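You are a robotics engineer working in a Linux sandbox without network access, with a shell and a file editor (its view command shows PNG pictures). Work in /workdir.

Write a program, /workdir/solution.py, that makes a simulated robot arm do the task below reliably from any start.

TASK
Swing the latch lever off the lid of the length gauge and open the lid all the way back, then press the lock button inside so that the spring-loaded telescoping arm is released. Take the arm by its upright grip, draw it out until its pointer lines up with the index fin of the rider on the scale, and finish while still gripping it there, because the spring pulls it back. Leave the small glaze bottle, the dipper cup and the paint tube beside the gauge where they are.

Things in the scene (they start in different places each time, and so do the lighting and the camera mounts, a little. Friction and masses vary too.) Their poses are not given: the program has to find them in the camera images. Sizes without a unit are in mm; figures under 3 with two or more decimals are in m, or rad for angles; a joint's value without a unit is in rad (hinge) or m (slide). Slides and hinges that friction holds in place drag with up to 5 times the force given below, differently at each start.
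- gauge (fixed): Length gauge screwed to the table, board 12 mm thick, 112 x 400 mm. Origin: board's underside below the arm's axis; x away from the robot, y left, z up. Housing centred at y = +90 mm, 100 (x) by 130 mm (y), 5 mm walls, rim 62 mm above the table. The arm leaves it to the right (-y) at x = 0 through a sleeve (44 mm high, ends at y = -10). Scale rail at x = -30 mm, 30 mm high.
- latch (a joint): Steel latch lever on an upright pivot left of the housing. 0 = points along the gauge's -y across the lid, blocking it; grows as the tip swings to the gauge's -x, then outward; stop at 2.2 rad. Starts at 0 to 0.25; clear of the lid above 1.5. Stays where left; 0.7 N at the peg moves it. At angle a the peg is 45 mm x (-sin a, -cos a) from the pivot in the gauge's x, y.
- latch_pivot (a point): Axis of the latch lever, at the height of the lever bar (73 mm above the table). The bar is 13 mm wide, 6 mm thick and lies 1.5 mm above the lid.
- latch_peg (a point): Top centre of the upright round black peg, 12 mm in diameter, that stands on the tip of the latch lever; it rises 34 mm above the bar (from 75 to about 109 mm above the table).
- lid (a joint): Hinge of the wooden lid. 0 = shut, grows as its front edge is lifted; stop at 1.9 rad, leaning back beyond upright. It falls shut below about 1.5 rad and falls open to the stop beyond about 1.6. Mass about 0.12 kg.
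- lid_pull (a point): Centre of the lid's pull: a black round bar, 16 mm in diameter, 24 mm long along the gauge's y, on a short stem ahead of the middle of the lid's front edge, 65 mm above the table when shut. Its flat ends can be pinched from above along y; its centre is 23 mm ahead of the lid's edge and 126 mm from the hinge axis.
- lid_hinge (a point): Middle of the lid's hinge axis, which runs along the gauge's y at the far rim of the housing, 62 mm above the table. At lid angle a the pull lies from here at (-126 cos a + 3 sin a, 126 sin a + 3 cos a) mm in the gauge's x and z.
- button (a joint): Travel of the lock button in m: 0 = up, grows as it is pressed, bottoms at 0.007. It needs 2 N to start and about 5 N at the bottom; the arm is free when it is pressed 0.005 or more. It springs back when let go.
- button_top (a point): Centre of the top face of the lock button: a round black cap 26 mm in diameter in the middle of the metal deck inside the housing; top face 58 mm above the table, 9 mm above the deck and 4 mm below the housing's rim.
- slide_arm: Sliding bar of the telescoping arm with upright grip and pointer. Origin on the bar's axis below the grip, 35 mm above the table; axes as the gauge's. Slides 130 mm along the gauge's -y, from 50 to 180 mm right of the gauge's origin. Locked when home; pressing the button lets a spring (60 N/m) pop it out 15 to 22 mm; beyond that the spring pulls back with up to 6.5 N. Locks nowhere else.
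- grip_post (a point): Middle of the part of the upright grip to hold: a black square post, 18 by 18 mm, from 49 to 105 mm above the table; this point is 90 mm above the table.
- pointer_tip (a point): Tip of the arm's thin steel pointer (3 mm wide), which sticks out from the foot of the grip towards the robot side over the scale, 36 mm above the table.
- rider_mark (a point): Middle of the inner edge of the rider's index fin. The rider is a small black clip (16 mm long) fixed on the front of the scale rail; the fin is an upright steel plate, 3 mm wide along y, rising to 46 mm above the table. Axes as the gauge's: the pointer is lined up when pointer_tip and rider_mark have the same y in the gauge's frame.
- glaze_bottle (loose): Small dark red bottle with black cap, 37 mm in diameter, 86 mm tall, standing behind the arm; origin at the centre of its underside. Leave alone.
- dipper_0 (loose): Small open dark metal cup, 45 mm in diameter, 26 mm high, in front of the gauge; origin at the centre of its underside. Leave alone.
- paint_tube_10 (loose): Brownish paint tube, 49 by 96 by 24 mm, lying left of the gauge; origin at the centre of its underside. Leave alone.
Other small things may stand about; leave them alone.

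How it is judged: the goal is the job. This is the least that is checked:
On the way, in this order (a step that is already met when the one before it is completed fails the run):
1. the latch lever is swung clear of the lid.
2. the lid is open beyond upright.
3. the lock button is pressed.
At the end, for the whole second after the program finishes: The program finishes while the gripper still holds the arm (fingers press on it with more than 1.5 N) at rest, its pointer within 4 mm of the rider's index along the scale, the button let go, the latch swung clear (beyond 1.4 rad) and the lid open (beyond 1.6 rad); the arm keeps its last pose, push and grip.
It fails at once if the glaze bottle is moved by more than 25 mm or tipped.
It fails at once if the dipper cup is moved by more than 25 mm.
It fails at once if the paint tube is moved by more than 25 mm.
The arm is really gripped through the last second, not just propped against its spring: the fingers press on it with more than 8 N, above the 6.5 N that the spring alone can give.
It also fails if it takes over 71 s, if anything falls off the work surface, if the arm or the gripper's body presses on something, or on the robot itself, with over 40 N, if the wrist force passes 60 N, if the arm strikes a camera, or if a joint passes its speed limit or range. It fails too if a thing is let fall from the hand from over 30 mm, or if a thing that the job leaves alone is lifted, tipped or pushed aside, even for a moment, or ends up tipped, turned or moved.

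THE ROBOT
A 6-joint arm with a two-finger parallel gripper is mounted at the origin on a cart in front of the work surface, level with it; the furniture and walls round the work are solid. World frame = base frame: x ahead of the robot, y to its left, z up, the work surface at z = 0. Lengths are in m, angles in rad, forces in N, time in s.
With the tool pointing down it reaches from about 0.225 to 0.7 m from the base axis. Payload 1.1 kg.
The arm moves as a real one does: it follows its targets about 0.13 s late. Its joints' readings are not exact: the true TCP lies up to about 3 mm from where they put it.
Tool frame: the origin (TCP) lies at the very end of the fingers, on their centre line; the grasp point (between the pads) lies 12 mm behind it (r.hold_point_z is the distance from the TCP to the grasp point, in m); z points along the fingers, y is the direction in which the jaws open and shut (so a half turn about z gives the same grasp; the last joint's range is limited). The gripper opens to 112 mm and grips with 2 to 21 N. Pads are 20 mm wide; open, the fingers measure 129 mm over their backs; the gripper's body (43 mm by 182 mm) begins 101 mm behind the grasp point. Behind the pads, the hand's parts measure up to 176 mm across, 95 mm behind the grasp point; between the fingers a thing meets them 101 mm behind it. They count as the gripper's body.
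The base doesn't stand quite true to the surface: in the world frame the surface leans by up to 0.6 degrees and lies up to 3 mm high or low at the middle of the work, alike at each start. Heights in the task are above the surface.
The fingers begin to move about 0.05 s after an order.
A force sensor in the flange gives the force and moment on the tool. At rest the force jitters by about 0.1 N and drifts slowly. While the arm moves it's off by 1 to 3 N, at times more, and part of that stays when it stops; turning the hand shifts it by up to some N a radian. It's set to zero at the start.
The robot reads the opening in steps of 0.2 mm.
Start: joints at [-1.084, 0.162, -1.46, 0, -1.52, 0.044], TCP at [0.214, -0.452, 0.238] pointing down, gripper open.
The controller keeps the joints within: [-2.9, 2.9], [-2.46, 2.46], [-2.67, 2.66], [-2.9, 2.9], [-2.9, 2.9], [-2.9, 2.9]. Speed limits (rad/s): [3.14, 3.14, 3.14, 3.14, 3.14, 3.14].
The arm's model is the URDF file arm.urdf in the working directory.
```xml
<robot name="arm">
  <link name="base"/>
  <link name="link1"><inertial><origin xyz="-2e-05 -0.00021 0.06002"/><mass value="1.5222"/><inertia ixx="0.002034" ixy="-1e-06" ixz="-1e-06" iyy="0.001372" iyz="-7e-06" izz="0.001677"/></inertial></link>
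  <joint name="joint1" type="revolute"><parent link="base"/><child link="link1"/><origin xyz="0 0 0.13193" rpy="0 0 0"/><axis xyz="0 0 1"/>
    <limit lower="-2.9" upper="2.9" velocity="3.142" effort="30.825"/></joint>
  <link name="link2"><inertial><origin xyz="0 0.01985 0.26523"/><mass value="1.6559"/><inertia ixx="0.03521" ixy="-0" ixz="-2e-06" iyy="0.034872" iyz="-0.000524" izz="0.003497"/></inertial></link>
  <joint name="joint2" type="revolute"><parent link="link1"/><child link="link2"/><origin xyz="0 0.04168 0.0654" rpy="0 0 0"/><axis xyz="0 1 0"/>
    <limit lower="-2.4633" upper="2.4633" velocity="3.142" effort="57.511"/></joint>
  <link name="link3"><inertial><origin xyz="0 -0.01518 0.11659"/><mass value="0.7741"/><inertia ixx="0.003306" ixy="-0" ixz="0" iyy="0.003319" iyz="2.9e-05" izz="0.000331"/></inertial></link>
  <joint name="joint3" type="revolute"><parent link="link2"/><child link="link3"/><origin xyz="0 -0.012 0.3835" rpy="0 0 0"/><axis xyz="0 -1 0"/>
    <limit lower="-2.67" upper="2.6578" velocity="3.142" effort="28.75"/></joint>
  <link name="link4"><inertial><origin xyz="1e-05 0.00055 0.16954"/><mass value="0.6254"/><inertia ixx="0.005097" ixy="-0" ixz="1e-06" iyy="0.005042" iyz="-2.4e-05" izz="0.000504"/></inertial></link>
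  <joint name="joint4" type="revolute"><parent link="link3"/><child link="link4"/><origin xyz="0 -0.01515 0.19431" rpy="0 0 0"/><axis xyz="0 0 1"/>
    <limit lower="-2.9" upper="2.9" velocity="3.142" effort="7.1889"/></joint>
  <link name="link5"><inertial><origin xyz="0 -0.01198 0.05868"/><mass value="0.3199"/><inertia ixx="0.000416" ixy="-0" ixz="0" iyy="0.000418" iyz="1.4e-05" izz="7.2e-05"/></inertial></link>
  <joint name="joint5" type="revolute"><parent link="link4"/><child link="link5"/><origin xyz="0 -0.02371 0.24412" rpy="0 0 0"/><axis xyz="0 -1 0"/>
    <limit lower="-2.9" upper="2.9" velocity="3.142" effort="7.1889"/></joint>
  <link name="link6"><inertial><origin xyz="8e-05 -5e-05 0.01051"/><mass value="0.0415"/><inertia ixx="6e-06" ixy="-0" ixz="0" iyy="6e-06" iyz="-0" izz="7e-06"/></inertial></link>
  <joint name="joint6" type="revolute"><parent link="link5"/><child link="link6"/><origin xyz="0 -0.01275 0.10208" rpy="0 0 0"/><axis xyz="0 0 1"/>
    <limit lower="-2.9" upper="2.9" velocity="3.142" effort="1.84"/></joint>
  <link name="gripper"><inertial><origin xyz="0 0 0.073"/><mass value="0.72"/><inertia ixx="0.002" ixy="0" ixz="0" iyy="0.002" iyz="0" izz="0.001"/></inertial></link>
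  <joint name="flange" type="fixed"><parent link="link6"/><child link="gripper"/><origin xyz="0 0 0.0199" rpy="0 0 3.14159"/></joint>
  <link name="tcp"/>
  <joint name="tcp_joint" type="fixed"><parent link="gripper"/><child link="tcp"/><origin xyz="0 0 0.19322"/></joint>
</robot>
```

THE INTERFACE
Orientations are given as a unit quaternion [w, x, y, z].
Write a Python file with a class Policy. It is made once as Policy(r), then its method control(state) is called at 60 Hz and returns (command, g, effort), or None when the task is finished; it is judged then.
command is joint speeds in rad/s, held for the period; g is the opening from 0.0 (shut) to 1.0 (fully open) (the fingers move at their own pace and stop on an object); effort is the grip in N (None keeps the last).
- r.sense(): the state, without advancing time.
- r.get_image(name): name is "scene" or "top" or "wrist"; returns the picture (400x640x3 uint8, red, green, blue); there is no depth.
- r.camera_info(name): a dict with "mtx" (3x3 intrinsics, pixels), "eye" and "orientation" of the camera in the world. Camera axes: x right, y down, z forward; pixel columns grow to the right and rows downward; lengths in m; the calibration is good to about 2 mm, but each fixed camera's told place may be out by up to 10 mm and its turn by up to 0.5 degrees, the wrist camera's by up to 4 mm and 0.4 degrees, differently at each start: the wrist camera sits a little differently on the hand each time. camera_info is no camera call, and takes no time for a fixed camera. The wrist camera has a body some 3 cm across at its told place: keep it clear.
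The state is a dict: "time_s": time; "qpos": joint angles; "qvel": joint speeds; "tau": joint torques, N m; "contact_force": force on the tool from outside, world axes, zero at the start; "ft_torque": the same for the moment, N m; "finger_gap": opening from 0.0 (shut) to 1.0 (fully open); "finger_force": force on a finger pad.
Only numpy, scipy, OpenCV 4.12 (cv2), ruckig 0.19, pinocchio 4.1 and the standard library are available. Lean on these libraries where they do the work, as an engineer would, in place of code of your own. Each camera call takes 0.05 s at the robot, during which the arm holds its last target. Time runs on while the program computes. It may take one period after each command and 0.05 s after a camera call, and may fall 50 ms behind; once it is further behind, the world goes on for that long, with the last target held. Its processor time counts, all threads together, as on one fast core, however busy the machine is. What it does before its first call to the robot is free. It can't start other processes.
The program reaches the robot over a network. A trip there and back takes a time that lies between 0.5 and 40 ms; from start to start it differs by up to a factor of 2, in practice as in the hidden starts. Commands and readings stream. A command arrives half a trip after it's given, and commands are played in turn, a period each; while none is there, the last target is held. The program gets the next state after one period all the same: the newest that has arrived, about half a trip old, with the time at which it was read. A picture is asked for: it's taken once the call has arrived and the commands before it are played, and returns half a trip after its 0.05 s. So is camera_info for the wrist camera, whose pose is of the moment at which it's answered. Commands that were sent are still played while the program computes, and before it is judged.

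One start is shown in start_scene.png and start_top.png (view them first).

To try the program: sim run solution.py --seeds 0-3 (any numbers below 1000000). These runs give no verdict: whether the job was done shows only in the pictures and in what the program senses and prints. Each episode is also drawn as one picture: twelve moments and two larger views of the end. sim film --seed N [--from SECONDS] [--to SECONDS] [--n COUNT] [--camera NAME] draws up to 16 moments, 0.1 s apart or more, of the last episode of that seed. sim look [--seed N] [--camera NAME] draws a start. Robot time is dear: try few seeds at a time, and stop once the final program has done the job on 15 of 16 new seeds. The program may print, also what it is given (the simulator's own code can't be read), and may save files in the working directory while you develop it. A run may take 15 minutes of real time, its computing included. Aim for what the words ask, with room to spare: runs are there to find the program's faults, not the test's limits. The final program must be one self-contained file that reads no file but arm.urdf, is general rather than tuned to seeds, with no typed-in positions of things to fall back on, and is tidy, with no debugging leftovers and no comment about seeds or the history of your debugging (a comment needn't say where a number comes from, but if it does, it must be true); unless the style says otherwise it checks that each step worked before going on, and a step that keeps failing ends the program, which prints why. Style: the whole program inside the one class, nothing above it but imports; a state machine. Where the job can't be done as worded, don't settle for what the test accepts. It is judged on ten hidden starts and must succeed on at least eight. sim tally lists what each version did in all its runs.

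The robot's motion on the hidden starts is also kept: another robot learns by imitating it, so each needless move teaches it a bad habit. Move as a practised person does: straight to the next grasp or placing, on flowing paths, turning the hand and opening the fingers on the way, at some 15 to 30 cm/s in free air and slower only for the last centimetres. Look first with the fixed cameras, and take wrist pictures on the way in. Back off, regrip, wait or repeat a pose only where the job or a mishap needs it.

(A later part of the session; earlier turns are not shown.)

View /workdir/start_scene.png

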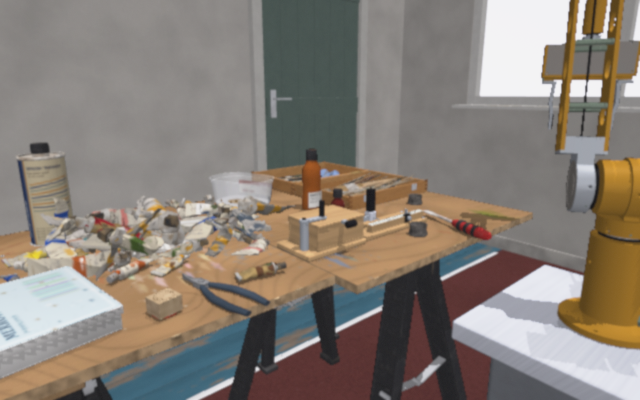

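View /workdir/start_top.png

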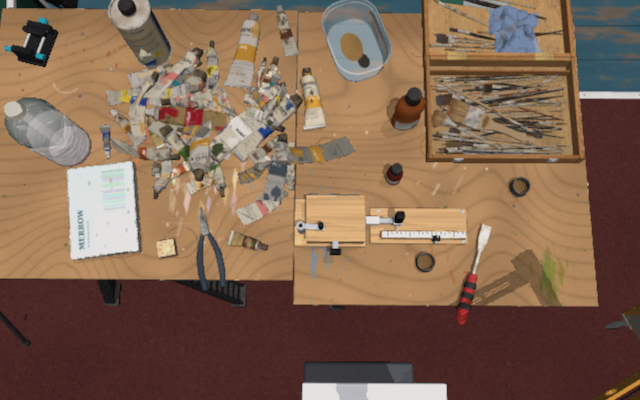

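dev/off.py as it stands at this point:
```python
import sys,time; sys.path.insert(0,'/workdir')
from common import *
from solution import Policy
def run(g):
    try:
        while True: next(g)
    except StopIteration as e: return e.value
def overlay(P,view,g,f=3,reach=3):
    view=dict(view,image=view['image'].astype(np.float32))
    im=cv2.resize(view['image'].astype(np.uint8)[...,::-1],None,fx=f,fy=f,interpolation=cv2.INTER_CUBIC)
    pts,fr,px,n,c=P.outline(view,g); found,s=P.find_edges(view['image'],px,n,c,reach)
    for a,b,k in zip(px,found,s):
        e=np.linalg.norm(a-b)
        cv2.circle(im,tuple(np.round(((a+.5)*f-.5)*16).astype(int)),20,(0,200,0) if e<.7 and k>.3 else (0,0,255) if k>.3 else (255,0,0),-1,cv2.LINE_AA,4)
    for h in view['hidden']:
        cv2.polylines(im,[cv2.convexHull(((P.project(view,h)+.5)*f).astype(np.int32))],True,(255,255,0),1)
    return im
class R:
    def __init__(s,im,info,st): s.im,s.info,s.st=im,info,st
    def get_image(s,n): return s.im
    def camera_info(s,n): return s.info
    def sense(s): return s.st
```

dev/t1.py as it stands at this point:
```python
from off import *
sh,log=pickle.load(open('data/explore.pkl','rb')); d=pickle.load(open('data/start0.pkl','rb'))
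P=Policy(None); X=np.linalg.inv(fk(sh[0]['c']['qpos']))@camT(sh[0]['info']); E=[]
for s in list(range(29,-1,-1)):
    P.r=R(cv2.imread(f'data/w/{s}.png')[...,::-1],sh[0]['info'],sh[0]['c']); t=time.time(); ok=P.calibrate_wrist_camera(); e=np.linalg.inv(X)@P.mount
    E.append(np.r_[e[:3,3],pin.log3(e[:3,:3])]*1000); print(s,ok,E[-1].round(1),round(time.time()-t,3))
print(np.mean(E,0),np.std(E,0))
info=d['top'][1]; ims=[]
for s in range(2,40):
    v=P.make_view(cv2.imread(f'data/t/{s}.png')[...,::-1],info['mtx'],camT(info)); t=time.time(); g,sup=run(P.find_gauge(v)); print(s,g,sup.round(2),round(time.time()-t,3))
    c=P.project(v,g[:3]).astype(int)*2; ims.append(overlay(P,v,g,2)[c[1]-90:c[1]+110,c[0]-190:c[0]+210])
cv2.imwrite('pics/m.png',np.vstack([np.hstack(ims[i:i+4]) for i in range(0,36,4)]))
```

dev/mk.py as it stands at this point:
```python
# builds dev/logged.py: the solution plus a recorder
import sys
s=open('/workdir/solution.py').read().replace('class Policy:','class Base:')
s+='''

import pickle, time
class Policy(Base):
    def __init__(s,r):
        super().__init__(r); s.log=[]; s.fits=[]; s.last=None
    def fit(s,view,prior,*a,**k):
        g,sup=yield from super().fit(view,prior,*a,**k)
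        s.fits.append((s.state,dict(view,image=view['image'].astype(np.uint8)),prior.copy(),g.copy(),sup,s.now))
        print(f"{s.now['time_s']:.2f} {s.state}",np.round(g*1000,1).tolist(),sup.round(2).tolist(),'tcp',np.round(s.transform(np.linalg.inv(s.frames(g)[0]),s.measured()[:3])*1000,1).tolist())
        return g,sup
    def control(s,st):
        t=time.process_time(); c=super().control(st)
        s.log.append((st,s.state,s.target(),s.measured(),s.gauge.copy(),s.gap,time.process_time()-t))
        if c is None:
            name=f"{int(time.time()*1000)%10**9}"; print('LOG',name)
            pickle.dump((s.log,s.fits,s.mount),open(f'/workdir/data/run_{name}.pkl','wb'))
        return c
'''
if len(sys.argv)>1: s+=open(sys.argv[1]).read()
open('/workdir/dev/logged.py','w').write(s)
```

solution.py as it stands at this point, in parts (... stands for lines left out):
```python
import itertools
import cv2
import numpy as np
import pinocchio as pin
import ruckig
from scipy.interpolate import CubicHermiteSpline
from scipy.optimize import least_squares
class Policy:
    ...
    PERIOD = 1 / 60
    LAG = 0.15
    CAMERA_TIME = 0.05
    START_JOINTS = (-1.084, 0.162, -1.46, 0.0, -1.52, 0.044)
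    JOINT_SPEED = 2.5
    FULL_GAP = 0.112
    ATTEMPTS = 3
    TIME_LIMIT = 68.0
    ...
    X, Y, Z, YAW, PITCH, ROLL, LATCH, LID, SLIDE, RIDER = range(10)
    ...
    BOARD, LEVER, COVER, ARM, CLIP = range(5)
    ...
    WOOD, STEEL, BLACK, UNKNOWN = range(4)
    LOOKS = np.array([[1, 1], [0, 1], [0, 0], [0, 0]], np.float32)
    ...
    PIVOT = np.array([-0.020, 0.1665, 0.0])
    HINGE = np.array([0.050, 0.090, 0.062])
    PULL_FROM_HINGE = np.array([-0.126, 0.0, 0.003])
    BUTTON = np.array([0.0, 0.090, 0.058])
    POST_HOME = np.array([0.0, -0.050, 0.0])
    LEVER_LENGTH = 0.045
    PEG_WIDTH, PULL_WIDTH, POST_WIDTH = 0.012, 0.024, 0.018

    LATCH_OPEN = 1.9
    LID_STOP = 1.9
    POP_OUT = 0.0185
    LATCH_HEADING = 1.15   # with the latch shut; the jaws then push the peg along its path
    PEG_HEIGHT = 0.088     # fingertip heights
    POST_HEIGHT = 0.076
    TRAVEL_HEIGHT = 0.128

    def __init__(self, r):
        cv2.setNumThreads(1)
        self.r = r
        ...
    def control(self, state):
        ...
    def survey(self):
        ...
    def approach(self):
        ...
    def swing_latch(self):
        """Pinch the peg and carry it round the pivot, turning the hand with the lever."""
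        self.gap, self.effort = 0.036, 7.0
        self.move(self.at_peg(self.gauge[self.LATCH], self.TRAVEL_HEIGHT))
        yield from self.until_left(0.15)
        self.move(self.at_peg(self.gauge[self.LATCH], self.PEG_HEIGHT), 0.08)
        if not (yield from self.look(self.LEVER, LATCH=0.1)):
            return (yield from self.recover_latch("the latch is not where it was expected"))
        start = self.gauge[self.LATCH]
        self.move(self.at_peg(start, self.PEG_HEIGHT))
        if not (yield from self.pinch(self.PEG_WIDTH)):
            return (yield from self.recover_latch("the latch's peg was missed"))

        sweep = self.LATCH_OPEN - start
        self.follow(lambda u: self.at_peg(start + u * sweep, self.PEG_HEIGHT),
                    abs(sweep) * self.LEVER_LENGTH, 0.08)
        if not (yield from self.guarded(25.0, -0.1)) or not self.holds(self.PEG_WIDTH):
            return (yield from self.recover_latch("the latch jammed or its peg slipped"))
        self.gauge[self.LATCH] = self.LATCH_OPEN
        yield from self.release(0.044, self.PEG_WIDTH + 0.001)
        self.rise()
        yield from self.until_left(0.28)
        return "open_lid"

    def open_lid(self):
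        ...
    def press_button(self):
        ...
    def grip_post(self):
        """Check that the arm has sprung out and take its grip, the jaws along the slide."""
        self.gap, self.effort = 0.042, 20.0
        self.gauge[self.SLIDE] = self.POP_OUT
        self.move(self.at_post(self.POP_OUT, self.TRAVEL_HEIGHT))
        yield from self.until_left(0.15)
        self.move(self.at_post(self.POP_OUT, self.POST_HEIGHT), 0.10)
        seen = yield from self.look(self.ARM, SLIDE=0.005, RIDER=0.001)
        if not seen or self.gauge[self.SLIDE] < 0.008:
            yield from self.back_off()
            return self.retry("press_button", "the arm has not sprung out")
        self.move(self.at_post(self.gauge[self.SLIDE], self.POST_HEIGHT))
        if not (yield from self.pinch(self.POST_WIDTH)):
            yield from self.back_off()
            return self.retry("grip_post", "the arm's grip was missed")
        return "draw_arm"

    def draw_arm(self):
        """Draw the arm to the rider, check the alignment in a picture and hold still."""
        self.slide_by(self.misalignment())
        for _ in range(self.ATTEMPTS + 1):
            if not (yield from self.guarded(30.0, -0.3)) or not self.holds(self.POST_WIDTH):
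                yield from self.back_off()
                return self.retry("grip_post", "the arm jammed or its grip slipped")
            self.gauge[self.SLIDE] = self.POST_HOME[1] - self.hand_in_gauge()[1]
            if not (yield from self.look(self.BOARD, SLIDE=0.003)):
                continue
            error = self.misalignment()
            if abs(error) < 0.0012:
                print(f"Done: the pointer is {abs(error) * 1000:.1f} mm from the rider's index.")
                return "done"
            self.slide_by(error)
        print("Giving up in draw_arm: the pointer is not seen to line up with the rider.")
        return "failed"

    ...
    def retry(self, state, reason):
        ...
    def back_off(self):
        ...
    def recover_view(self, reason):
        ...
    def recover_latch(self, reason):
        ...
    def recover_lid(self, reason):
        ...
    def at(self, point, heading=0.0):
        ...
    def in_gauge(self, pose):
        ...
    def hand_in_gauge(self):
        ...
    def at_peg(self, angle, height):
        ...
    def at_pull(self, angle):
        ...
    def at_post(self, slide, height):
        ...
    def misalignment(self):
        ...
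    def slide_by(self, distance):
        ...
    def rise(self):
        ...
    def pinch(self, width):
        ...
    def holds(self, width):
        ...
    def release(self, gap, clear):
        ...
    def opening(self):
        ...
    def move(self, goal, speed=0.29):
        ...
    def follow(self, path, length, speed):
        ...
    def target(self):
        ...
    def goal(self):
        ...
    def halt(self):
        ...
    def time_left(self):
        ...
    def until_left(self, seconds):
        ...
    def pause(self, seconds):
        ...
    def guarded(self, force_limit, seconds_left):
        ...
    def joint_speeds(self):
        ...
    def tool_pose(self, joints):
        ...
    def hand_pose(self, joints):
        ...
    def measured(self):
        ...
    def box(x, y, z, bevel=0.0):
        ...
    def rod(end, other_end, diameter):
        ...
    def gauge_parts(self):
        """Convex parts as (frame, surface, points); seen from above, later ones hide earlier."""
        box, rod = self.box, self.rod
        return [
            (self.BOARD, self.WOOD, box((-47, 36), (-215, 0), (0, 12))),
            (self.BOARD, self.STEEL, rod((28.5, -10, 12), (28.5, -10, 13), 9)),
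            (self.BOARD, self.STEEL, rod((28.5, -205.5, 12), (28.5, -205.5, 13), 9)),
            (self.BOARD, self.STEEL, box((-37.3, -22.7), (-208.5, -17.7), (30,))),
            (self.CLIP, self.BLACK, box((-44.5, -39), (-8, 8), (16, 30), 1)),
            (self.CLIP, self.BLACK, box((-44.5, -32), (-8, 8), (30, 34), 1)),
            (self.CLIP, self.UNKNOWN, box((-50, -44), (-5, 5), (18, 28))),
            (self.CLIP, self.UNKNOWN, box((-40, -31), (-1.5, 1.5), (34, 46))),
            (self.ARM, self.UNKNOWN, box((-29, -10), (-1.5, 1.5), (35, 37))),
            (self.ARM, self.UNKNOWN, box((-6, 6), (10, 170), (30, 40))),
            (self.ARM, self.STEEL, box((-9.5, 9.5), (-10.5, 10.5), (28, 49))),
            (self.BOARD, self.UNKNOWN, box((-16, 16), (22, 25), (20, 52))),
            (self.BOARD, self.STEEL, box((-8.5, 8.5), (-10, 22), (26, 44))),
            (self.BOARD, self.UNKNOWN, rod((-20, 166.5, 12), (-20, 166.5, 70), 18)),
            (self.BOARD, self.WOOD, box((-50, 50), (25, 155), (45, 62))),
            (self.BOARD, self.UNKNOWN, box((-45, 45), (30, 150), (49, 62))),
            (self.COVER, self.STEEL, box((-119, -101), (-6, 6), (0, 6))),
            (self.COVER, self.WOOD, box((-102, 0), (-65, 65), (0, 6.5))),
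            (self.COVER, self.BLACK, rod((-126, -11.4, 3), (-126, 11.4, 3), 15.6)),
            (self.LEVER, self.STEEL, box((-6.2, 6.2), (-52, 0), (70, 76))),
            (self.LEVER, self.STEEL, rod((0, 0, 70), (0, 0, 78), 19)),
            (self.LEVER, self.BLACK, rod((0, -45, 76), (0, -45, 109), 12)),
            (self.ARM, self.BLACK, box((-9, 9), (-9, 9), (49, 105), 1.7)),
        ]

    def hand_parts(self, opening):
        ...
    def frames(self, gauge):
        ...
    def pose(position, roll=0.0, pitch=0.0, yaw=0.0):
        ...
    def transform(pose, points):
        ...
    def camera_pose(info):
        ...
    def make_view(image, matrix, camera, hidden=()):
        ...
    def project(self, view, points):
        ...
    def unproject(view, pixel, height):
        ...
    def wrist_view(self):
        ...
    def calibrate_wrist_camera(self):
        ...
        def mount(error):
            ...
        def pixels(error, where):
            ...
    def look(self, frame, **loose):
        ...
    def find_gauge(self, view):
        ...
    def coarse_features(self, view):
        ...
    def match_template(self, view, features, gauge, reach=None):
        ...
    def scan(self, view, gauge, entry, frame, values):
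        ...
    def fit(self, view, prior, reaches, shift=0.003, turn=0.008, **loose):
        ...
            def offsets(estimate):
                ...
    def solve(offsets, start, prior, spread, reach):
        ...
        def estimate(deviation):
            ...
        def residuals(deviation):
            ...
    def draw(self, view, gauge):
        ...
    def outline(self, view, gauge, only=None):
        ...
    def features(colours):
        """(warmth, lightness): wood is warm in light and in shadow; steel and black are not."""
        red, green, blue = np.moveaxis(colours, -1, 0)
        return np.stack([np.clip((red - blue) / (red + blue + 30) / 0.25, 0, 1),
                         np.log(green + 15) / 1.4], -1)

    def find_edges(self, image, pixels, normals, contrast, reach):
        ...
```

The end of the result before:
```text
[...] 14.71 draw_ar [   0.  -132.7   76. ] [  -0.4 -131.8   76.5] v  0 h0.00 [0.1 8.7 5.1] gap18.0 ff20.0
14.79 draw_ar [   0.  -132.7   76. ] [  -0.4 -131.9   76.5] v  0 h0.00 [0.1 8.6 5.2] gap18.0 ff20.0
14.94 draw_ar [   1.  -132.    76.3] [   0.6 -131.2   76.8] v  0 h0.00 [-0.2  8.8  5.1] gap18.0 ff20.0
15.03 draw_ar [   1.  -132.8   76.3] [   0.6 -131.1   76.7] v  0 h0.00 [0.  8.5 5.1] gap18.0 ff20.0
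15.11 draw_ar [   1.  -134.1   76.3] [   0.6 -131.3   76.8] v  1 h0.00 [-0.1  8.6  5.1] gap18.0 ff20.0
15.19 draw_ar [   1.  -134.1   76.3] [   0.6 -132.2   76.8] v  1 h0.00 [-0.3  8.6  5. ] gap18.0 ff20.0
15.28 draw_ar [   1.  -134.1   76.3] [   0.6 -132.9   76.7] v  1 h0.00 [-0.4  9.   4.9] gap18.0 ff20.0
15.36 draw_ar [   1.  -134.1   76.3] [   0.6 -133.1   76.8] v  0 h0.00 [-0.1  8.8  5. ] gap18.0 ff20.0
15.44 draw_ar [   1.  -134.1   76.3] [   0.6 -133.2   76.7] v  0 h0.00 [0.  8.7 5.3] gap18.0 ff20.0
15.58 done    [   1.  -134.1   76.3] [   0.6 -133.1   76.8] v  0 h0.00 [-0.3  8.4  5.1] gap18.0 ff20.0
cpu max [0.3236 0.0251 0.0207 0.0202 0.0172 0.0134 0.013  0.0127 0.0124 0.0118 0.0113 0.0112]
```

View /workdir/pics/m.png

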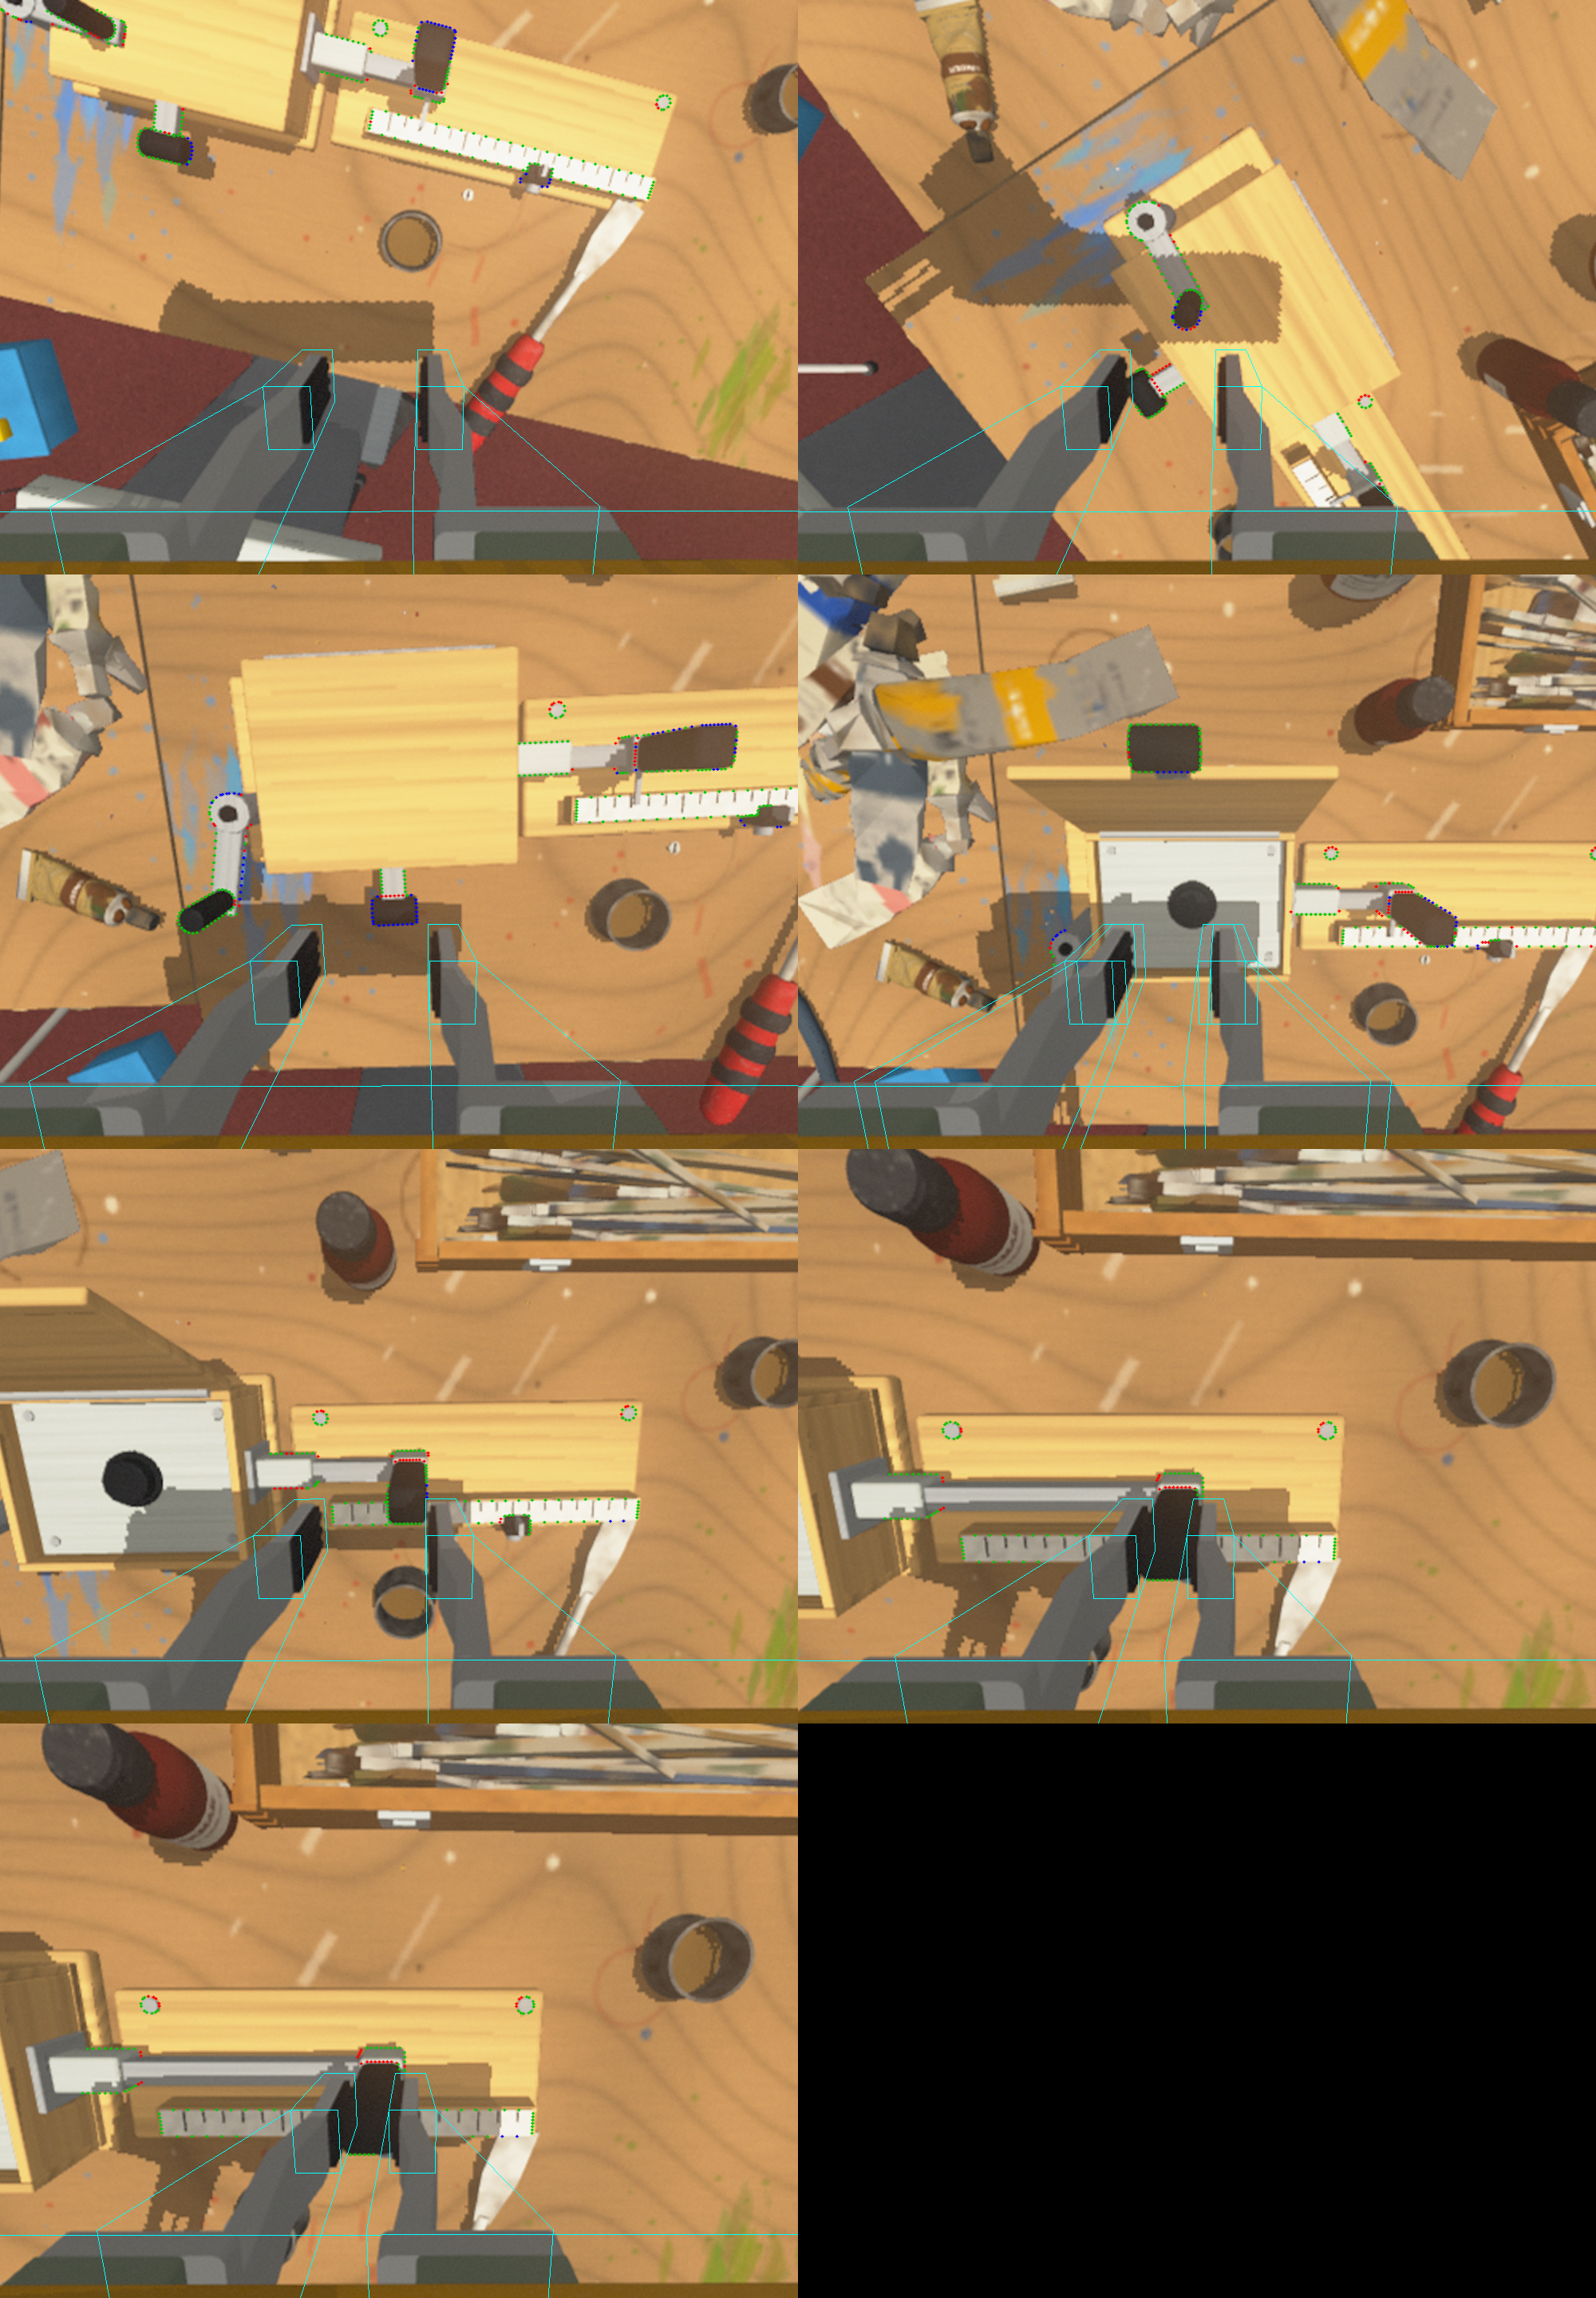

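```bash
cd /workdir; cat > dev/feat.py <<'E'
from off import *
import glob
P=Policy(None); V=[]
for f in sorted(glob.glob('data/run_*.pkl')):
    log,fits,m=pickle.load(open(f,'rb')); V+=[(dict(v,image=v['image'].astype(np.float32)),g) for n,v,p,g,s,st in fits[2:]]
def mk(kind,sc):
    def f(c):
        r,g,b=np.moveaxis(c,-1,0); w={'rb':(r-b)/(r+b+30),'gb':(g-b)/(g+b+30),'mix':(.3*r+.7*g-b)/(.3*r+.7*g+b+30)}[kind]
        return np.stack([np.clip(w/sc,0,1),np.log(g+15)/1.4],-1)
    return f
for kind,sc in [('rb',.25),('rb',.33),('gb',.15),('gb',.2),('mix',.22)]:
    P.features=mk(kind,sc); S={};E=[]
    for v,g in V:
        pts,fr,px,n,c=P.outline(v,g); fo,s=P.find_edges(v['image'],px,n,c,8); e=np.linalg.norm(fo-px,axis=1); E+=list(e<1.2)
        for k,ss in zip(map(tuple,c.tolist()),s): S.setdefault(k,[]).append(ss)
    print(kind,sc,round(np.mean(E),3),{k:np.percentile(x,[5,15,50]).round(2).tolist() for k,x in S.items()})
# per-part size residuals
P.features=mk('gb',.18)
for k,(frame,surf,pts0) in enumerate(P.parts):
    if surf not in (1,2): continue
    lo,hi=pts0.min(0),pts0.max(0); A=[];b=[]
    for v,g in V:
        pts,fr,px,n,c=P.outline(v,g); fo,s=P.find_edges(v['image'],px,n,c,3)
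        m=(fr==frame)&np.all((pts>=lo-1e-9)&(pts<=hi+1e-9),1)&(s>.25)
        if not m.any(): continue
        T=P.frames(g)[frame]; p=pts[m]; u=(p-lo)/np.maximum(hi-lo,1e-6)
        J=np.stack([np.sum((P.project(v,P.transform(T,p+np.eye(3)[a]*1e-3))-px[m])*n[m],1) for a in range(3)],1)
        A.append(np.hstack([J*(1-u),J*u])); b.append(np.sum((fo[m]-px[m])*n[m],1))
    if not A: continue
    A=np.vstack(A); b=np.concatenate(b)
    from scipy.optimize import least_squares
    d=least_squares(lambda d:np.r_[A@d-b,d*1.0],np.zeros(6),loss='soft_l1',f_scale=.4).x
    print(k,len(b),'lo',(lo*1000).round(1),'+',d[:3].round(1),'hi',(hi*1000).round(1),'+',d[3:].round(1),np.median(abs(b)).round(2),np.median(abs(A@d-b)).round(2))
E
python dev/feat.py
```

```text
rb 0.25 0.909 {(1.0, 0.0): [0.59, 0.73, 0.85], (0.0, 1.0): [0.3, 0.53, 0.77], (1.0, 1.0): [0.26, 0.36, 0.76], (0.0, -1.0): [0.39, 0.48, 0.64]}
rb 0.33 0.915 {(1.0, 0.0): [0.47, 0.58, 0.68], (0.0, 1.0): [0.3, 0.53, 0.77], (1.0, 1.0): [0.29, 0.38, 0.68], (0.0, -1.0): [0.39, 0.48, 0.64]}
gb 0.15 0.907 {(1.0, 0.0): [0.6, 0.72, 0.86], (0.0, 1.0): [0.3, 0.53, 0.77], (1.0, 1.0): [0.31, 0.39, 0.76], (0.0, -1.0): [0.39, 0.48, 0.64]}
gb 0.2 0.915 {(1.0, 0.0): [0.5, 0.59, 0.75], (0.0, 1.0): [0.3, 0.53, 0.77], (1.0, 1.0): [0.31, 0.44, 0.69], (0.0, -1.0): [0.39, 0.48, 0.64]}
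mix 0.22 0.914 {(1.0, 0.0): [0.54, 0.66, 0.78], (0.0, 1.0): [0.3, 0.53, 0.77], (1.0, 1.0): [0.32, 0.41, 0.72], (0.0, -1.0): [0.39, 0.48, 0.64]}
1 301 lo [ 24.  -14.5  12. ] + [-0.2  0.3  1.1] hi [33.  -5.5 13. ] + [-0.5 -0.2  0.2] 0.38 0.13
2 274 lo [  24. -210.   12.] + [-0.  -0.   0.6] hi [  33. -201.   13.] + [-0.5 -0.4  0. ] 0.33 0.14
3 986 lo [ -37.3 -208.5   30. ] + [-0.  -0.1 -0.3] hi [-22.7 -17.7  30. ] + [0.1 0.3 0. ] 0.22 0.19
4 68 lo [-44.5  -8.   16. ] + [ 0.7 -0.  -0.1] hi [-39.   8.  30.] + [-0.6 -0.1 -0. ] 0.8 0.7
5 136 lo [-44.5  -8.   30. ] + [ 0.2 -0.1 -1. ] hi [-32.   8.  34.] + [-0.1  0.1 -0. ] 0.24 0.18
10 307 lo [ -9.5 -10.5  28. ] + [-0.1  0.2 -0.1] hi [ 9.5 10.5 49. ] + [ 0.2 -1.6 -0. ] 0.42 0.25
12 482 lo [ -8.5 -10.   26. ] + [-0.   0.7  0.1] hi [ 8.5 22.  44. ] + [ 0.  -0.5 -0.4] 0.2 0.17
16 198 lo [-119.   -6.    0.] + [-1.1 -0.1  2.4] hi [-101.    6.    6.] + [-0.9 -0.   0.5] 0.46 0.24
18 566 lo [-133.8  -11.4   -4.8] + [ 0.1 -0.2 -0.1] hi [-118.2   11.4   10.8] + [-0.8  0.2 -0.1] 0.33 0.26
19 440 lo [ -6.2 -52.   70. ] + [ 0.2 -0.3  0.2] hi [ 6.2  0.  76. ] + [-0.2  0.7  0.1] 0.36 0.27
20 280 lo [-9.5 -9.5 70. ] + [-0.  -0.  -0.5] hi [ 9.5  9.5 78. ] + [ 0.1  0.1 -0.5] 0.29 0.24
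21 461 lo [ -6. -51.  76.] + [0.2 0.4 0. ] hi [  6. -39. 109.] + [-0.1 -0.1 -0.3] 0.35 0.19
22 823 lo [-9. -9. 49.] + [0.3 0.  2.1] hi [  9.   9. 105.] + [-0.2 -0.4  0.2] 0.43 0.2
```

```bash
cd /workdir; python - <<'E'
s=open('solution.py').read()
def rep(a,b):
    global s
    assert s.count(a)>=1,a
    s=s.replace(a,b)
rep("""        red, green, blue = np.moveaxis(colours, -1, 0)
        return np.stack([np.clip((red - blue) / (red + blue + 30) / 0.25, 0, 1),""","""        green, blue = colours[..., 1], colours[..., 2]
        return np.stack([np.clip((green - blue) / (green + blue + 30) / 0.19, 0, 1),""")
rep("rod((28.5, -10, 12), (28.5, -10, 13), 9)","rod((28.2, -10, 12.5), (28.2, -10, 13.5), 8.5)")
rep("rod((28.5, -205.5, 12), (28.5, -205.5, 13), 9)","rod((28.2, -205.7, 12.5), (28.2, -205.7, 13.5), 8.5)")
rep("(-208.5, -17.7)","(-208.5, -17.5)")
rep("box((-44.5, -39), (-8, 8), (16, 30), 1)","box((-44, -39.5), (-8, 8), (16, 30), 1)")
rep("box((-44.5, -32), (-8, 8), (30, 34), 1)","box((-44.3, -32), (-8, 8), (29.5, 34), 1)")
rep("box((-9.5, 9.5), (-10.5, 10.5), (28, 49))","box((-9.6, 9.6), (-9.8, 9.8), (28, 51))")
rep("(-10, 22), (26, 44)","(-9.5, 22), (26, 44)")
rep("box((-119, -101), (-6, 6), (0, 6))","box((-120, -101), (-6, 6), (2, 6.5))")
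rep("box((-9, 9), (-9, 9), (49, 105), 1.7)","box((-8.8, 8.8), (-8.8, 8.8), (51, 105), 1.7)")
rep("box((-6.2, 6.2), (-52, 0)","box((-6, 6), (-52, 0)")
rep("LATCH_OPEN = 1.9","LATCH_OPEN = 2.0")
rep("""        self.gauge[self.LATCH] = self.LATCH_OPEN
""","""        lever = self.PIVOT - self.hand_in_gauge()
        self.gauge[self.LATCH] = np.arctan2(lever[0], lever[1])
""")
rep("""self.PEG_HEIGHT), 0.08)
        if not""","""self.PEG_HEIGHT), 0.09)
        yield from self.pause(0.1)
        if not""")
rep("""self.POST_HEIGHT), 0.10)
""","""self.POST_HEIGHT), 0.10)
        yield from self.pause(0.12)
""")
rep("self.slide_by(self.misalignment())","self.slide_by(self.misalignment() + self.SPRING_GIVE)")
rep("    POP_OUT = 0.0185\n","    POP_OUT = 0.0185\n    SPRING_GIVE = 0.0008   # how far the robot yields to the arm's spring\n")
rep("abs(error) < 0.0012","abs(error) < 0.0015")
open('solution.py','w').write(s)
E
python dev/feat.py | tail -13; python dev/t1.py | awk 'NR<=30{printf "%s ",$2} NR>31{print}' | sed 's/.*\] \[/[/' | awk '{print}' | tr '\n' ' '; python dev/mk.py; sim run dev/logged.py --seeds 20,25,33 2>&1
```

```text
1 289 lo [ 24.  -14.2  12.5] + [-0.2  0.1  0.5] hi [32.4 -5.8 13.5] + [-0.   0.  -0.2] 0.17 0.14
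2 261 lo [  24.  -210.    12.5] + [-0. -0.  0.] hi [  32.4 -201.4   13.5] + [ 0.   0.1 -0.4] 0.17 0.15
3 986 lo [ -37.3 -208.5   30. ] + [-0.  -0.1 -0.3] hi [-22.7 -17.5  30. ] + [0.1 0.1 0. ] 0.21 0.19
4 60 lo [-44.  -8.  16.] + [ 0.2 -0.  -0.1] hi [-39.5   8.   30. ] + [-0.1 -0.  -0. ] 0.6 0.59
5 135 lo [-44.3  -8.   29.5] + [ 0.  -0.  -0.4] hi [-32.   8.  34.] + [-0.1  0.1  0.1] 0.21 0.18
10 316 lo [-9.6 -9.8 28. ] + [-0.1 -0.5 -0.3] hi [ 9.6  9.8 51. ] + [ 0.1 -0.9 -0. ] 0.36 0.25
12 475 lo [-8.5 -9.5 26. ] + [0.  0.2 0.1] hi [ 8.5 22.  44. ] + [ 0.  -0.5 -0.3] 0.19 0.16
16 153 lo [-120.   -6.    2.] + [-0.9 -0.1 -0.5] hi [-101.     6.     6.5] + [-0.9 -0.2  0.2] 0.29 0.25
18 559 lo [-133.8  -11.4   -4.8] + [ 0.1 -0.2 -0.2] hi [-118.2   11.4   10.8] + [-0.9  0.2 -0.1] 0.33 0.25
19 438 lo [ -6. -52.  70.] + [ 0.  -0.3  0.2] hi [ 6.  0. 76.] + [-0.   0.6  0.2] 0.31 0.27
20 280 lo [-9.5 -9.5 70. ] + [-0.  -0.  -0.7] hi [ 9.5  9.5 78. ] + [ 0.1  0.1 -0.5] 0.29 0.24
21 468 lo [ -6. -51.  76.] + [0.2 0.4 0. ] hi [  6. -39. 109.] + [-0.1 -0.1 -0.3] 0.35 0.19
22 822 lo [-8.8 -8.8 51. ] + [ 0.1 -0.2 -0. ] hi [  8.8   8.8 105. ] + [-0.  -0.2  0.3] 0.22 0.2
[0.87 0.85 0.96 0.84 0.33] 0.205 [0.9  1.   1.   0.93 0.  ] 0.271 [0.97 0.93 0.92 1.   0.  ] 0.282 [0.86 0.6  0.48 0.94 0.  ] 0.284 [0.88 0.96 0.96 0.88 0.83] 0.213 [0.95 0.73 1.   1.   0.17] 0.233 [0.84 1.   1.   0.62 0.5 ] 0.246 [0.81 0.96 0.96 0.61 0.17] 0.212 [0.83 0.92 0.67 0.88 0.  ] 0.213 [0.91 0.96 1.   1.   0.  ] 0.342 [0.83 0.89 0.91 0.82 0.  ] 0.232 [0.95 0.75 0.96 0.88 0.17] 0.211 [0.98 1.   0.96 1.   0.17] 0.213 [0.98 0.77 0.83 0.94 0.  ] 0.267 [0.88 0.96 1.   0.74 0.67] 0.306 [0.98 0.96 0.92 0.94 0.  ] 0.293 [0.78 0.85 0.96 0.92 0.83] 0.223 [0.84 0.8  0.88 0.93 0.  ] 0.197 [0.83 0.88 0.79 0.93 0.  ] 0.213 [0.77 0.93 0.96 0.64 0.  ] 0.2 [0.8  0.96 1.   0.73 0.  ] 0.229 [0.81 0.68 0.76 1.   0.  ] 0.229 [0.98 0.92 1.   0.93 0.  ] 0.219 [0.76 0.92 0.88 0.67 0.  ] 0.286 [0.81 0.88 0.96 0.79 0.  ] 0.274 [0.81 0.68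 0.75 0.94 0.17] 0.226 [0.95 0.63 1.   0.94 0.  ] 0.264 [0.88 1.   1.   0.94 0.  ] 0.298 [0.76 0.84 1.   0.71 0.17] 0.225 [0.92 0.85 0.7  0.93 0.67] 0.221 [0.86 0.93 0.88 0.86 0.  ] 0.213 [0.92 0.75 0.87 0.93 0.  ] 0.226 [0.95 0.96 0.91 1.   0.  ] 0.223 [0.83 0.96 0.83 0.93 0.  ] 0.23 [0.9  0.96 0.83 0.94 0.17] 0.221 [0.81 0.96 0.79 1.   0.17] 0.214 [0.86 0.96 1.   0.82 0.  ] 0.216 [1.   0.96 0.83 1.   0.  ] 0.217 seed 20: ran (16.51 s, 0.14 s of it while the program computed)
  peaks (forces smoothed over 0.04 s; joint_speed as a share of its limit): {'wrist_N': 8.24, 'joint_speed': 0.66}
  printed:
    0.23 survey [509.0, -16.2, 1.4, -104.6, -1.0, -2.5, 98.4, 0.0, 0.0, -125.0] [0.98, 0.88, 0.86, 0.95, 0.0] tcp [-246.4, -462.3, 233.2]
    2.27 approach [509.5, -7.2, -2.7, -102.5, -2.2, 4.4, 98.4, 0.0, 0.0, -125.0] [0.98, 0.93, 0.69, 0.93, 0.0] tcp [-90.5, -55.8, 164.4]
    2.41 approach [509.5, -7.2, -3.0, -103.5, 0.7, 5.2, 112.6, 0.0, 0.0, -160.9] [0.99, 0.95, 0.62, 0.95, 0.86] tcp [-82.7, -32.6, 159.8]
    3.14 swing_latch [510.7, -7.6, -1.2, -105.0, 4.9, -2.6, 116.2, 0.0, 0.0, -160.9] [1.0, 0.94, 0.74, 0.0, 0.0] tcp [-28.7, 120.1, 127.2]
    6.74 open_lid [510.7, -7.1, -2.3, -105.0, 0.8, 4.6, 1850.0, 0.0, 0.0, -160.9] [1.0, 0.97, 0.81, 1.0, 1.0] tcp [-75.1, 92.4, 126.3]
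    10.16 press_button [510.7, -7.2, -1.4, -104.9, 4.3, 4.4, 1850.0, 1895.0, 0.0, -160.9] [0.99, 0.91, 0.96, 0.95, 0.7] tcp [4.8, 91.0, 167.1]
    12.86 grip_post [509.5, -7.2, -2.7, -104.4, 6.7, 3.8, 1850.0, 1895.0, 16.9, -161.1] [0.97, 1.0, 0.0, 0.98, 0.91] tcp [1.1, -69.3, 128.6]
    15.19 draw_arm [508.9, -6.2, -3.1, -104.6, 6.1, 4.0, 1850.0, 1895.0, 110.5, -161.1] [0.99, 0.0, 0.0, 1.0, 0.0] tcp [0.3, -160.5, 77.1]
    Done: the pointer is 0.5 mm from the rider's index.
    LOG 218621394
seed 25: ran (16.31 s, 0.25 s of it while the program computed)
  peaks (forces smoothed over 0.04 s; joint_speed as a share of its limit): {'wrist_N': 10.27, 'joint_speed': 0.67}
  printed:
    0.29 survey [498.4, -81.3, -1.0, -153.5, -1.9, 3.4, 103.5, 0.0, 0.0, -125.0] [0.95, 0.96, 1.0, 1.0, 0.0] tcp [-222.8, -406.4, 238.3]
    2.10 approach [506.3, -76.7, -2.9, -142.6, -3.1, 8.0, 103.5, 0.0, 0.0, -125.0] [0.93, 0.81, 0.87, 0.91, 0.0] tcp [-97.5, -54.6, 169.0]
    2.23 approach [506.3, -76.6, -2.9, -142.0, -4.5, 9.6, 96.2, 0.0, 0.0, -154.6] [0.95, 0.79, 0.96, 0.93, 0.87] tcp [-90.0, -29.3, 162.1]
    2.97 swing_latch [508.0, -79.7, -2.2, -146.7, 1.9, 3.2, 94.6, 0.0, 0.0, -154.6] [1.0, 1.0, 0.86, 0.0, 0.0] tcp [-29.8, 122.7, 128.2]
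    6.57 open_lid [507.8, -80.7, -2.3, -147.0, -5.5, 6.7, 1973.9, 0.0, 0.0, -154.6] [1.0, 0.71, 0.87, 0.98, 1.0] tcp [-74.2, 92.4, 125.6]
    9.97 press_button [506.7, -80.6, -2.2, -151.3, -1.7, 6.1, 1973.9, 1893.0, 0.0, -154.6] [1.0, 0.3, 0.98, 0.93, 0.43] tcp [5.5, 90.4, 168.1]
    12.69 grip_post [505.4, -80.5, -2.8, -150.4, -0.2, 4.8, 1973.9, 1893.0, 17.2, -154.8] [0.97, 0.85, 0.0, 0.98, 0.92] tcp [-0.4, -68.9, 127.7]
    14.96 draw_arm [504.3, -79.8, -2.6, -150.0, 0.6, 4.3, 1973.9, 1893.0, 104.1, -154.8] [0.99, 0.0, 0.0, 0.97, 0.0] tcp [0.4, -153.9, 76.4]
    Done: the pointer is 0.7 mm from the rider's index.
    LOG 218626089
seed 33: ran (17.32 s, 0.07 s of it while the program computed)
  peaks (forces smoothed over 0.04 s; joint_speed as a share of its limit): {'wrist_N': 11.42, 'joint_speed': 0.66}
  printed:
    0.16 survey [526.5, 33.1, 0.9, -260.1, -1.8, 0.2, 124.5, 0.0, 0.0, -125.0] [0.96, 0.78, 1.0, 1.0, 0.0] tcp [-176.0, -546.4, 235.0]
    2.44 approach [526.8, 34.6, -1.9, -251.8, 2.2, -0.7, 124.5, 0.0, 0.0, -125.0] [0.96, 0.68, 0.62, 0.85, 0.0] tcp [-66.1, -46.0, 158.4]
    2.58 approach [526.7, 34.7, -1.9, -249.8, 0.9, -0.5, 105.0, 0.0, 0.0, -159.1] [0.96, 0.65, 0.66, 0.8, 0.88] tcp [-60.1, -21.4, 154.3]
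    3.26 swing_latch [527.0, 32.6, -1.5, -250.0, 4.7, -4.0, 94.2, 0.0, 0.0, -159.1] [1.0, 0.97, 0.5, 0.0, 0.0] tcp [-27.9, 122.1, 128.3]
    6.88 open_lid [527.0, 32.1, -2.1, -251.5, -3.2, 5.9, 1866.3, 0.0, 0.0, -159.1] [0.99, 0.84, 0.73, 1.0, 0.81] tcp [-75.1, 93.4, 125.8]
    10.29 press_button [526.2, 32.6, -2.4, -255.7, 1.2, 4.3, 1866.3, 1888.8, 0.0, -159.1] [0.99, 0.67, 0.73, 0.98, 0.5] tcp [6.3, 88.6, 168.6]
    13.04 grip_post [525.9, 32.2, -2.7, -253.5, 2.7, 4.5, 1866.3, 1888.8, 17.1, -158.3] [0.99, 0.91, 0.0, 0.98, 0.92] tcp [-0.1, -68.4, 127.6]
    15.34 draw_arm [525.6, 33.2, -3.0, -254.5, -0.1, 4.7, 1866.3, 1888.8, 105.5, -158.3] [0.98, 0.0, 0.0, 0.97, 0.0] tcp [0.4, -155.6, 76.9]
    16.01 draw_arm [525.6, 33.2, -3.0, -254.6, -1.0, 5.1, 1866.3, 1888.8, 108.1, -158.3] [0.99, 0.0, 0.0, 0.97, 0.0] tcp [0.5, -158.1, 77.0]
    Done: the pointer is 0.2 mm from the rider's index.
    LOG 218630334
seed 20 drawn, picture: /workdir/pics/film_10_20.png
seed 25 drawn, picture: /workdir/pics/film_10_25.png
seed 33 drawn, picture: /workdir/pics/film_10_33.png
3 run
```

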